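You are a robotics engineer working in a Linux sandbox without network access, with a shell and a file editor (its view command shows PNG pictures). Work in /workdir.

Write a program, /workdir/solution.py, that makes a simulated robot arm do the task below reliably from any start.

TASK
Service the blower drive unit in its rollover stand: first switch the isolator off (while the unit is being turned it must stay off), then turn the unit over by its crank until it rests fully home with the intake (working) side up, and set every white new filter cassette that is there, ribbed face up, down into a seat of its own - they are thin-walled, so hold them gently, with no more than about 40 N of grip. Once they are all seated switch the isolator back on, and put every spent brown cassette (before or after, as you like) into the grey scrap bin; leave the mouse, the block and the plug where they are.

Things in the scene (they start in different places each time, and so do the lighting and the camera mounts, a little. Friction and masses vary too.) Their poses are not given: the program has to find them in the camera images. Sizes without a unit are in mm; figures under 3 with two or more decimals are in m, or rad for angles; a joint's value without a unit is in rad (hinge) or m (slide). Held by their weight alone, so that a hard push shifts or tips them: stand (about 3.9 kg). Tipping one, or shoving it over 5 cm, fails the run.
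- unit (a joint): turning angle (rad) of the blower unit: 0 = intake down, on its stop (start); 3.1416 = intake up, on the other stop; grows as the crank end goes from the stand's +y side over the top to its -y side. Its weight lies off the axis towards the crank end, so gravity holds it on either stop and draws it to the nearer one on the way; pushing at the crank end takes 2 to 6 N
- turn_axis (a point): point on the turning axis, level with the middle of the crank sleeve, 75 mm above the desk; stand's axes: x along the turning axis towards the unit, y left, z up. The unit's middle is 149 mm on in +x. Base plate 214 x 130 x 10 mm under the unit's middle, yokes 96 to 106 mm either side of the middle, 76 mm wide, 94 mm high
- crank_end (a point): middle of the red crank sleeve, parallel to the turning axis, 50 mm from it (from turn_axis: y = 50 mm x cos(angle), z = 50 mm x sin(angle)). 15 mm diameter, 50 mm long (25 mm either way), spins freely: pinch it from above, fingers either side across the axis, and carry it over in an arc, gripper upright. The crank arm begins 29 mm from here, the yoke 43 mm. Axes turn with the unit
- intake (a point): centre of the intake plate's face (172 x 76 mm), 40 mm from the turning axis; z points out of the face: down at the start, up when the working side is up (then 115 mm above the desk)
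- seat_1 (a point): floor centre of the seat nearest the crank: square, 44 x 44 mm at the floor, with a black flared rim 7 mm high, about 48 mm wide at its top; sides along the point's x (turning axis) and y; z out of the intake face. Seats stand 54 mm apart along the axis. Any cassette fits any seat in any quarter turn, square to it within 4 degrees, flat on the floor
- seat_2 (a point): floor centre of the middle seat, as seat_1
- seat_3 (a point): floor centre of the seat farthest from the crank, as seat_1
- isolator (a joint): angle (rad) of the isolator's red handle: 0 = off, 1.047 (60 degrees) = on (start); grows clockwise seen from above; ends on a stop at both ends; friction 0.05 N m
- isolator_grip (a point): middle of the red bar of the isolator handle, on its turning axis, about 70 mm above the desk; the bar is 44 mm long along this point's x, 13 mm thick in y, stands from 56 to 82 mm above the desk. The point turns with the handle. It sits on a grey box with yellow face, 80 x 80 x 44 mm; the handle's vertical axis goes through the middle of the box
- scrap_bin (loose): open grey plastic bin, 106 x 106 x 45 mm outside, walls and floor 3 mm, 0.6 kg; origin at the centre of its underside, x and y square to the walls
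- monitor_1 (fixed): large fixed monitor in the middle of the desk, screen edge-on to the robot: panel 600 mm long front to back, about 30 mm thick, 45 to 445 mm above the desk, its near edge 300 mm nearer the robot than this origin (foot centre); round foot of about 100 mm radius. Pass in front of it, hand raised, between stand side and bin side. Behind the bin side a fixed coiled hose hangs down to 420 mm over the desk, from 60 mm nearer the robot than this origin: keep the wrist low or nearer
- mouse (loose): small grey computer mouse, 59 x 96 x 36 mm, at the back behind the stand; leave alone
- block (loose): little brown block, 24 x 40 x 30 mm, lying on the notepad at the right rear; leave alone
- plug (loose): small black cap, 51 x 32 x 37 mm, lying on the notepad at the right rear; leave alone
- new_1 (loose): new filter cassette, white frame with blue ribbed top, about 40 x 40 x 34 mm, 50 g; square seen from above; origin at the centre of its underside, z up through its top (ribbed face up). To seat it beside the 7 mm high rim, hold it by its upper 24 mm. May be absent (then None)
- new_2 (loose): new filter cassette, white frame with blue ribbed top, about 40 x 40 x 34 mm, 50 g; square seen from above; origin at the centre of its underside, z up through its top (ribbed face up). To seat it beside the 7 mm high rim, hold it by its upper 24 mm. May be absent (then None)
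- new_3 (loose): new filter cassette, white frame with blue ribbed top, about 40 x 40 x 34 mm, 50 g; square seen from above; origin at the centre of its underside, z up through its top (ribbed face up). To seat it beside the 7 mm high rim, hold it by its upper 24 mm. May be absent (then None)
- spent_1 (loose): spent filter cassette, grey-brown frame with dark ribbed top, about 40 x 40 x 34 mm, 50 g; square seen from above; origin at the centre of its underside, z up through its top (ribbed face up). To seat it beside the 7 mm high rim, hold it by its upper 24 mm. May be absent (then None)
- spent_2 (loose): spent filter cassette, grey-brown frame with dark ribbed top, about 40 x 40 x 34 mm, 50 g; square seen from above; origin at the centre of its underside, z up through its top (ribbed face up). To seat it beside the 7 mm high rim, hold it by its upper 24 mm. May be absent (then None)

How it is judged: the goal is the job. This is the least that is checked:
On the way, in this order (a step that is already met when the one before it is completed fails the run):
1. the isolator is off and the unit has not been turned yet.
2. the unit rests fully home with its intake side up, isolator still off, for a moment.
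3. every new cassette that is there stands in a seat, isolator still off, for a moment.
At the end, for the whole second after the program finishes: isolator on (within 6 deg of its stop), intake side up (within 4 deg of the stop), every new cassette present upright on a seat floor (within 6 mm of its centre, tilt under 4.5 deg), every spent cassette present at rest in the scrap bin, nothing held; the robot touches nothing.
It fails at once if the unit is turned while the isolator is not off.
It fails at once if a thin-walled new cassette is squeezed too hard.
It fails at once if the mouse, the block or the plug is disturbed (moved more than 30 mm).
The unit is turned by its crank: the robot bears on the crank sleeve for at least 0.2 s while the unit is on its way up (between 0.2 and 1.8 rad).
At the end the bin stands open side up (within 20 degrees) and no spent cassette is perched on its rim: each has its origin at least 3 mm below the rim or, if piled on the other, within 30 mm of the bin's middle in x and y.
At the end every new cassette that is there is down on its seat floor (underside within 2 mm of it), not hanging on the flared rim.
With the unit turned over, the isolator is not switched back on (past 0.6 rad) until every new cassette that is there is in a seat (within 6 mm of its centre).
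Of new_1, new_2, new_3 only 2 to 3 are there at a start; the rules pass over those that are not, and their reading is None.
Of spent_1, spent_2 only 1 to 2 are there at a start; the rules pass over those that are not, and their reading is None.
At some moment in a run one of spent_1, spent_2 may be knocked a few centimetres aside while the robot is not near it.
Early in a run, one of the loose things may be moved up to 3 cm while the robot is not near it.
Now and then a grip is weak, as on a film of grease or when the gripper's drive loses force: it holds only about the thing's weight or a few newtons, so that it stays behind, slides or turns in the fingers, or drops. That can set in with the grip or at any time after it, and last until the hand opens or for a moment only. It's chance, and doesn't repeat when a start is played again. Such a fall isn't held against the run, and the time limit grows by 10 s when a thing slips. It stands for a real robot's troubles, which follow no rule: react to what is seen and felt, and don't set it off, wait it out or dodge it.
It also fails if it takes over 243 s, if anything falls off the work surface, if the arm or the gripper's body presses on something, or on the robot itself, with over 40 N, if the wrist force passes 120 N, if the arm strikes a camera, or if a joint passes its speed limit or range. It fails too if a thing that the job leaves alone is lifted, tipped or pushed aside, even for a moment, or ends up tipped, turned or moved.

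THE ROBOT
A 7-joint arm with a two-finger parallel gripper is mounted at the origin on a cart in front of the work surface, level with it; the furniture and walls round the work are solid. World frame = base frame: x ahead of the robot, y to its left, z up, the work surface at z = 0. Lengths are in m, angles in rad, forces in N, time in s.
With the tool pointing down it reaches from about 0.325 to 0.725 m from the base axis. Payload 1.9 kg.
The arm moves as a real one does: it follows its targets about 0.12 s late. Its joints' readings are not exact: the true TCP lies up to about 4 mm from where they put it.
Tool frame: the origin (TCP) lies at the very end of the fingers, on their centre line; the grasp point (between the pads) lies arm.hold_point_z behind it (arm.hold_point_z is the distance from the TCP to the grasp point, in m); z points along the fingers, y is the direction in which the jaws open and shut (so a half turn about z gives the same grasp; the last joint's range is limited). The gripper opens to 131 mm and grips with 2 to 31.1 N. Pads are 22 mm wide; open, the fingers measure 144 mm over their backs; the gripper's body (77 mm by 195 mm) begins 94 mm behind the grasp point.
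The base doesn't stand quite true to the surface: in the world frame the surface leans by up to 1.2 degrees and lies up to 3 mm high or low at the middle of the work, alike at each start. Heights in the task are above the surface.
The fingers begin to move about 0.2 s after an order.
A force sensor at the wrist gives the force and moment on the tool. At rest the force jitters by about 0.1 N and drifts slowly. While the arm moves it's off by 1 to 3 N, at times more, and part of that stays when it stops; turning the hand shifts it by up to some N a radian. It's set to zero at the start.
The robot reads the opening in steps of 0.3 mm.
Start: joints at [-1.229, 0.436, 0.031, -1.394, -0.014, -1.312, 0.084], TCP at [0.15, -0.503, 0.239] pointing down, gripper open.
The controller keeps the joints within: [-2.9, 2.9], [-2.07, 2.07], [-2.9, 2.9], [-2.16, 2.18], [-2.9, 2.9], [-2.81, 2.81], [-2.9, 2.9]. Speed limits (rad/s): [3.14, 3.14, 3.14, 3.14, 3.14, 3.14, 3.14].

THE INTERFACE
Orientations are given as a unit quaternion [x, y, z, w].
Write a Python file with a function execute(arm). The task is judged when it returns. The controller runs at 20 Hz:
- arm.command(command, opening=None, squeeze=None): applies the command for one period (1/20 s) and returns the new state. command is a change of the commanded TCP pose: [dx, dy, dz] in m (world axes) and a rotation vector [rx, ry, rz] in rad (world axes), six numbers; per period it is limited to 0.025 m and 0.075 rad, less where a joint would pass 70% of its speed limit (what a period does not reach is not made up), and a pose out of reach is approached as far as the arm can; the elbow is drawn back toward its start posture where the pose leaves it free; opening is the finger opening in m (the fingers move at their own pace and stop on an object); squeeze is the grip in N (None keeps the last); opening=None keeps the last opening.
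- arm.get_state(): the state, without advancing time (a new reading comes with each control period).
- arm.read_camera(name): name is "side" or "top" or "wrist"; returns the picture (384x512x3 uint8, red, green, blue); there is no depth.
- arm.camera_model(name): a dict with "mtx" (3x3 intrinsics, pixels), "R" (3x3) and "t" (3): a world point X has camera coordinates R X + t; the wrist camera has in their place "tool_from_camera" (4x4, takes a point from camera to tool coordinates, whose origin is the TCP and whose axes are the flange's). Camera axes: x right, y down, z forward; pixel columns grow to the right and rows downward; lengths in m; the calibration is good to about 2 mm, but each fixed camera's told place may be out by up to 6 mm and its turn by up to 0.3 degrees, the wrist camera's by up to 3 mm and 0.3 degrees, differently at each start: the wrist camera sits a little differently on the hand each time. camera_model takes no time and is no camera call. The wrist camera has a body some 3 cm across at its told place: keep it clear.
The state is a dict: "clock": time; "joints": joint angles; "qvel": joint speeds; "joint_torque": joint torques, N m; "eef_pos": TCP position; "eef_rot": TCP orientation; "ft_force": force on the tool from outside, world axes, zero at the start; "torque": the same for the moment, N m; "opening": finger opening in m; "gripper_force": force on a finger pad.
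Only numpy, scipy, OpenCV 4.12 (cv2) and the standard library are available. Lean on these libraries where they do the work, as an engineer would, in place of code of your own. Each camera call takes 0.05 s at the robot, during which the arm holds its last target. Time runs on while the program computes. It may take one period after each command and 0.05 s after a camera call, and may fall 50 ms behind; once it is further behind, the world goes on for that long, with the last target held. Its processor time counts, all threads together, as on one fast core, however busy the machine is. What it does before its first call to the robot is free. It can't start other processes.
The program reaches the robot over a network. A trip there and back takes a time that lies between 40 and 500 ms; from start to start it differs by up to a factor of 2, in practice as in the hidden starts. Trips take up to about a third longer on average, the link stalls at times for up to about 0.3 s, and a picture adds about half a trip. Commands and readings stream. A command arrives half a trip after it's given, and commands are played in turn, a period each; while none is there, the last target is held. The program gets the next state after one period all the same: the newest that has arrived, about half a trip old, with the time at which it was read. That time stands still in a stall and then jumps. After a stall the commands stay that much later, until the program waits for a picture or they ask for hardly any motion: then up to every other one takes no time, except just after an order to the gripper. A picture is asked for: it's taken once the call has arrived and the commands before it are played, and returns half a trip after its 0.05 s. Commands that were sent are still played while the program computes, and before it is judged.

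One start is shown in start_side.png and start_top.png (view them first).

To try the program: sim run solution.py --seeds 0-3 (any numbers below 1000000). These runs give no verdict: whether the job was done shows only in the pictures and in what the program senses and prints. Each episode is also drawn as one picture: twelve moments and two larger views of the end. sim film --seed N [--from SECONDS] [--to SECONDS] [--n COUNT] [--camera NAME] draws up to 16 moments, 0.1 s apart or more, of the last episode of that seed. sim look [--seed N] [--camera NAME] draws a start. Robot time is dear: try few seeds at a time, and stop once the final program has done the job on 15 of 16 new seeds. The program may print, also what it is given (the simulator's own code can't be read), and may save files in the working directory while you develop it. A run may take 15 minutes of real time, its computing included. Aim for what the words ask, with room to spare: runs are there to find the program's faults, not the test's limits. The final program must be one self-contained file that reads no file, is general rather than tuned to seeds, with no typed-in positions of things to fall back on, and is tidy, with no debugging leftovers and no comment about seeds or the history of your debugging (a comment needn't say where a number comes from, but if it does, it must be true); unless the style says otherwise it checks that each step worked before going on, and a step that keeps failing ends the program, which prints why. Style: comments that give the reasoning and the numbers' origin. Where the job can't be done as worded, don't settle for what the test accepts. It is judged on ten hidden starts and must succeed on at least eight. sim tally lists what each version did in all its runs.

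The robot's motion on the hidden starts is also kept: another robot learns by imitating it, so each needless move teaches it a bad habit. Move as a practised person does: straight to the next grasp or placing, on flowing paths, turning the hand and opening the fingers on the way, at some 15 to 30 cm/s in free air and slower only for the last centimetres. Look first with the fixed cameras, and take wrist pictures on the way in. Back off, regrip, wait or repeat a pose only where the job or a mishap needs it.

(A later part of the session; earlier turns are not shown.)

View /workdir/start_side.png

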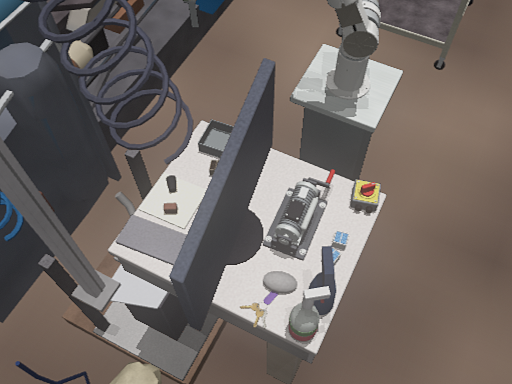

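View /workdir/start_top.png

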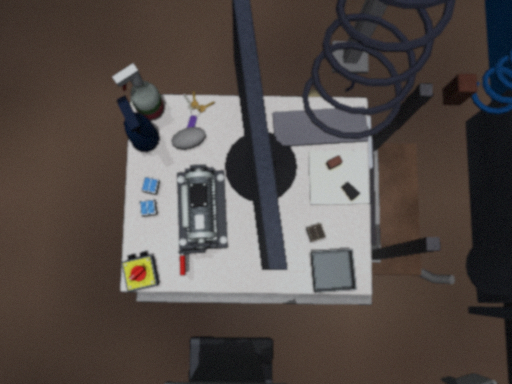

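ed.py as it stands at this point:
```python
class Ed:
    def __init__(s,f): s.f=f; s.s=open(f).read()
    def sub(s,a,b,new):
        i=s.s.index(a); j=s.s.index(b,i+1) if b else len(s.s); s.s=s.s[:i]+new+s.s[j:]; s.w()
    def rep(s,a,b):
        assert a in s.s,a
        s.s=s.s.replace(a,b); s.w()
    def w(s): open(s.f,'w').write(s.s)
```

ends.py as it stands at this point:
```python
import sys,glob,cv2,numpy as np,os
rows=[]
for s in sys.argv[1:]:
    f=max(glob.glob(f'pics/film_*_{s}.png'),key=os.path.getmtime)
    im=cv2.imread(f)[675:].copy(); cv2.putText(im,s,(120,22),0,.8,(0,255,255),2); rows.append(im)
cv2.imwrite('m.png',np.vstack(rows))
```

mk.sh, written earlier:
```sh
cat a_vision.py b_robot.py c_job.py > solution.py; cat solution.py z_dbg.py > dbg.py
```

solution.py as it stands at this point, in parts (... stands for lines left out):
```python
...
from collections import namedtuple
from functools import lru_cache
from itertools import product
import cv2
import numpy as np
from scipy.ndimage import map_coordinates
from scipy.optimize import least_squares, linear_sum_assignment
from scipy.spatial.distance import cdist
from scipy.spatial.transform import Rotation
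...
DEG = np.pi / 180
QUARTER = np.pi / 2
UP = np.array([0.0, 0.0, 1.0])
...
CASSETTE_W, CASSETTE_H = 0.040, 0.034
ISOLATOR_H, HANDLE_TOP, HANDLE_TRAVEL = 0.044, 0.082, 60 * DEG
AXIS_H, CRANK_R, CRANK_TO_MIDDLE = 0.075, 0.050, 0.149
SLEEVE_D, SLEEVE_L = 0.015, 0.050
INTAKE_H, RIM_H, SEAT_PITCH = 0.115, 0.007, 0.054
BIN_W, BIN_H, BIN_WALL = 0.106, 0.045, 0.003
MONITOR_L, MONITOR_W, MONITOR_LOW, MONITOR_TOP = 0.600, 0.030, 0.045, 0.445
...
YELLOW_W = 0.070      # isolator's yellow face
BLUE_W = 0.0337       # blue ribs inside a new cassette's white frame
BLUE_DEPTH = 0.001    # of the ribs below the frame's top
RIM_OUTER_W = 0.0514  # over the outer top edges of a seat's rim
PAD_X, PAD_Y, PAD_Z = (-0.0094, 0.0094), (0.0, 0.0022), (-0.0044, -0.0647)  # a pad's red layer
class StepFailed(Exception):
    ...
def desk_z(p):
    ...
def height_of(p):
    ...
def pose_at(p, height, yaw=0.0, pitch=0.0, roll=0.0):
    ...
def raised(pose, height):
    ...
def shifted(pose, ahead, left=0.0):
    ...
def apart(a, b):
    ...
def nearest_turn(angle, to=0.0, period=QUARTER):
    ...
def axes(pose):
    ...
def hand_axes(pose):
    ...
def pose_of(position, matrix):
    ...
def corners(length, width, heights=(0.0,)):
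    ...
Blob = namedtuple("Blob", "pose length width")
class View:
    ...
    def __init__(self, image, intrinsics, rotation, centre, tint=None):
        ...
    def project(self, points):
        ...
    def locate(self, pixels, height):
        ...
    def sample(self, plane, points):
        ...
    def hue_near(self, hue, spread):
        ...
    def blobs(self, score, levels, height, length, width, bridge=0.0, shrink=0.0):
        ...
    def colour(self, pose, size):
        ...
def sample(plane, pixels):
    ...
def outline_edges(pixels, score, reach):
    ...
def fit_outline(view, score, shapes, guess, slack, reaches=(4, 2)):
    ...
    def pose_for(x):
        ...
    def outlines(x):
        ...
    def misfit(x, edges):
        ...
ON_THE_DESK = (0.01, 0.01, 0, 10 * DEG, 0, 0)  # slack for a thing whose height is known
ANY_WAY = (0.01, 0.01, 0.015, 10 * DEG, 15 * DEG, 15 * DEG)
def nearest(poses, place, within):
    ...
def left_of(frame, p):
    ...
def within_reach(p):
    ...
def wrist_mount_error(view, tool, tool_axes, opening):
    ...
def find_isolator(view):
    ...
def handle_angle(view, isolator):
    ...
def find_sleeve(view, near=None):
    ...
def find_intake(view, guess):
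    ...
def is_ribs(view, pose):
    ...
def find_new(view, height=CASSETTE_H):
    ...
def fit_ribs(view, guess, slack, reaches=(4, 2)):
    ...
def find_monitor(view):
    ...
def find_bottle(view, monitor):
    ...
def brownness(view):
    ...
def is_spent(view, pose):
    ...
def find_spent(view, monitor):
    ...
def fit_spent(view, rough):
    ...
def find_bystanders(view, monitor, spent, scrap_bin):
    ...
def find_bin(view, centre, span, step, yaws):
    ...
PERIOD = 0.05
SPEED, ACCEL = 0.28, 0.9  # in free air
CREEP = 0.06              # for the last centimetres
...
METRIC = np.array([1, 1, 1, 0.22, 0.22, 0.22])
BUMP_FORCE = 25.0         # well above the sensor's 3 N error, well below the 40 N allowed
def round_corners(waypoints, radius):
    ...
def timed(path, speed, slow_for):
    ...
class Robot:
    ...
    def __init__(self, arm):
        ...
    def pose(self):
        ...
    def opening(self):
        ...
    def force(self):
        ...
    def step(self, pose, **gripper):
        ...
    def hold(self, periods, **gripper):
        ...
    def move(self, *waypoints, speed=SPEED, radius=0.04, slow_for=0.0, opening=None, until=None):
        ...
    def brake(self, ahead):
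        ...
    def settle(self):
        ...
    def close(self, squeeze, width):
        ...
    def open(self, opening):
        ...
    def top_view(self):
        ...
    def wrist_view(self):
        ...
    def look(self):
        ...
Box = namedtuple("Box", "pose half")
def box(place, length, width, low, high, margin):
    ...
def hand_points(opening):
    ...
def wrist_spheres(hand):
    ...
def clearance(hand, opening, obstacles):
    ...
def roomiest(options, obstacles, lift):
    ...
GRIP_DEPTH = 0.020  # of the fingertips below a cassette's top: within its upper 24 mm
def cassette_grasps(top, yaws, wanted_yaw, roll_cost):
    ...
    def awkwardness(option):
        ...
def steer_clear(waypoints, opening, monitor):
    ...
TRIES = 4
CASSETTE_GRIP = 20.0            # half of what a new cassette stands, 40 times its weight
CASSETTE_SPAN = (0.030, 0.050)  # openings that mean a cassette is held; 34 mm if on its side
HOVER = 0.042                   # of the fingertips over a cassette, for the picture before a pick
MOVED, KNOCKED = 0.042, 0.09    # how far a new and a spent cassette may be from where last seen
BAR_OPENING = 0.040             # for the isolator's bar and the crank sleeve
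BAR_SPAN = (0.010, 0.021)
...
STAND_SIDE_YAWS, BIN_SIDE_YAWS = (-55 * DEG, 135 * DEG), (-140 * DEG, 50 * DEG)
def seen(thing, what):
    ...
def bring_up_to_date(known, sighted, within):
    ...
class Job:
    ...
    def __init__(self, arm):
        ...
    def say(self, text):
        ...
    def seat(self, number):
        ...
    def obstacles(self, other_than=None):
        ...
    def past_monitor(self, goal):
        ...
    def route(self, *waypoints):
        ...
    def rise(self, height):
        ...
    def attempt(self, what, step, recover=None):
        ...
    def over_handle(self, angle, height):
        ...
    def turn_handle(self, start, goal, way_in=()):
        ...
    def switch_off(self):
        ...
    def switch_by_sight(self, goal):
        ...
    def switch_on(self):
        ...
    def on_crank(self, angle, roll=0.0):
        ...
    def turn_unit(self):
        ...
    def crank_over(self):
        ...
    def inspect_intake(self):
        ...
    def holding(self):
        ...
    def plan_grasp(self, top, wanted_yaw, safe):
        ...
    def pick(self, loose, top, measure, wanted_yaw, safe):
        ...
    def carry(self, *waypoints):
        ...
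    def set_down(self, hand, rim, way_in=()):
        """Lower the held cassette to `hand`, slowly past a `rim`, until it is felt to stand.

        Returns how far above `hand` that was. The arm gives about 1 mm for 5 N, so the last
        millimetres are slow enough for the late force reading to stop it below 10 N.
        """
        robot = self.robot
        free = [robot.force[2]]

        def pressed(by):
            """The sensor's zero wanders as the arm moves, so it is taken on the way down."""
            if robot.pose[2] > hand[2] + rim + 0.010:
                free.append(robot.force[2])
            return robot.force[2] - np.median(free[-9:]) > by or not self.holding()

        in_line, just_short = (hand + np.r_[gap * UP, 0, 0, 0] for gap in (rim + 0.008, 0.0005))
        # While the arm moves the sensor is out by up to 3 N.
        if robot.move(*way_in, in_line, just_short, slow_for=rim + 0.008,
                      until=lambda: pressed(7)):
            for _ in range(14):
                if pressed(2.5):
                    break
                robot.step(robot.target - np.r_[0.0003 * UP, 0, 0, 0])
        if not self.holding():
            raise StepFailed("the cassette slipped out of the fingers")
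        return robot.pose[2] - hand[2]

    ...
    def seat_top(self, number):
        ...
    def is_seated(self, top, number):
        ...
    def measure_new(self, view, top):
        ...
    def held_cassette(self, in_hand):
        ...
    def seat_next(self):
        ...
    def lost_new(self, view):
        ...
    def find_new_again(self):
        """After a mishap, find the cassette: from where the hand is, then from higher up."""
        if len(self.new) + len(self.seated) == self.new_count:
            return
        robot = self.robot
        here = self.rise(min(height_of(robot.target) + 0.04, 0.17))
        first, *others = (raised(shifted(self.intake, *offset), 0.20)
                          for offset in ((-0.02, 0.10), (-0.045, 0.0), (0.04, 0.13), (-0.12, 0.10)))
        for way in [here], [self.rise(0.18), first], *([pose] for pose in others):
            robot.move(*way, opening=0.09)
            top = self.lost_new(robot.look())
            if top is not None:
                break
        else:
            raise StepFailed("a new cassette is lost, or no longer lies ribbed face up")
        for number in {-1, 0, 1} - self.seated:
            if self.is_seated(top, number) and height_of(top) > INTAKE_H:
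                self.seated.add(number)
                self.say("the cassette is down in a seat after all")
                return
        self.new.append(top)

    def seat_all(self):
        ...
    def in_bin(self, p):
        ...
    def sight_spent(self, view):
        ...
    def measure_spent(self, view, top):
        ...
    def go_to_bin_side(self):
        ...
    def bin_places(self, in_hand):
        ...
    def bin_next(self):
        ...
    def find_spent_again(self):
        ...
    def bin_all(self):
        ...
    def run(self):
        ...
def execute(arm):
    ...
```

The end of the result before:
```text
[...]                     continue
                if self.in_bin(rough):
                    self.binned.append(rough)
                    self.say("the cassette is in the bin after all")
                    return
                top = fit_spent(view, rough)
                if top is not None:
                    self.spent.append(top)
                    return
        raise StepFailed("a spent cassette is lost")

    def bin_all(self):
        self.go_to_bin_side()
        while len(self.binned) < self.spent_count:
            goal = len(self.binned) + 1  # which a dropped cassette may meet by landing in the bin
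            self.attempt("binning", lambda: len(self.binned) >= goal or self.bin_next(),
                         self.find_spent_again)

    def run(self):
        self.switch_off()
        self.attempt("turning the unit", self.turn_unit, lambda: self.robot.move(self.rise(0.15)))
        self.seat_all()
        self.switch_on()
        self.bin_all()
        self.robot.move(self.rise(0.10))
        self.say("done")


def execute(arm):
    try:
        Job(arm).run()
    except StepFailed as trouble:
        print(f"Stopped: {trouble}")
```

```bash
cd /workdir && python3 - <<'EOF'
from ed import Ed
e=Ed('c_job.py')
e.rep("millimetres are slow enough for the late force reading to stop it below 10 N.","millimetres are slow enough for the late force reading to stop it gently.")
e.rep('''        first, *others = (raised(shifted(self.intake, *offset), 0.20)
                          for offset in ((-0.02, 0.10), (-0.045, 0.0), (0.04, 0.13), (-0.12, 0.10)))
''','''        # Between them, these lookouts take in the stand and the desk to its left.
        first, *others = (raised(shifted(self.intake, *offset), 0.20)
                          for offset in ((-0.02, 0.10), (-0.045, 0.0), (0.04, 0.13), (-0.12, 0.10)))
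''')
EOF
sh mk.sh; md5sum solution.py; sim run solution.py --seeds 300-303 | grep -v -E "printed|drawn"; python3 ends.py 300 301 302 303
```

View /workdir/m.png

```text
25f2b0e711fc642c624fdf510fd85256  solution.py
seed 300: ran (41.73 s, 0.25 s of it while the program computed)
  peaks (forces smoothed over 0.04 s; joint_speed as a share of its limit): {'wrist_N': 12.93, 'joint_speed': 0.38}
      7.3 s  isolator off
     13.6 s  intake side up
     19.6 s  new cassette 1 of 2 seated
     26.1 s  new cassette 2 of 2 seated
     30.7 s  isolator on
     39.4 s  spent cassette 1 of 1 in the bin
     40.1 s  done
seed 301: ran (51.0 s, 0.39 s of it while the program computed)
  peaks (forces smoothed over 0.04 s; joint_speed as a share of its limit): {'wrist_N': 12.71, 'joint_speed': 0.38}
      8.5 s  isolator off
     14.7 s  intake side up
     21.1 s  new cassette 1 of 3 seated
     25.8 s  the cassette has shifted in the fingers
     27.5 s  new cassette 2 of 3 seated
     34.1 s  new cassette 3 of 3 seated
     38.8 s  isolator on
     43.6 s  binning: cannot see the cassette where it was
     48.8 s  spent cassette 1 of 1 in the bin
     49.6 s  done
seed 302: ran (50.51 s, 0.64 s of it while the program computed)
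  peaks (forces smoothed over 0.04 s; joint_speed as a share of its limit): {'wrist_N': 10.99, 'joint_speed': 0.38}
      7.5 s  isolator off
     13.8 s  intake side up
     19.8 s  new cassette 1 of 2 seated
     26.4 s  new cassette 2 of 2 seated
     31.3 s  isolator on
     36.2 s  binning: cannot see the cassette where it was
     43.0 s  spent cassette 1 of 2 in the bin
     48.4 s  spent cassette 2 of 2 in the bin
     49.1 s  done
seed 303: ran (47.74 s, 0.29 s of it while the program computed)
  peaks (forces smoothed over 0.04 s; joint_speed as a share of its limit): {'wrist_N': 12.49, 'joint_speed': 0.38}
      7.6 s  isolator off
     13.9 s  intake side up
     18.6 s  the cassette has shifted in the fingers
     20.6 s  new cassette 1 of 2 seated
     27.0 s  new cassette 2 of 2 seated
     31.5 s  isolator on
     40.0 s  spent cassette 1 of 2 in the bin
     45.4 s  spent cassette 2 of 2 in the bin
     46.2 s  done
4 run
```

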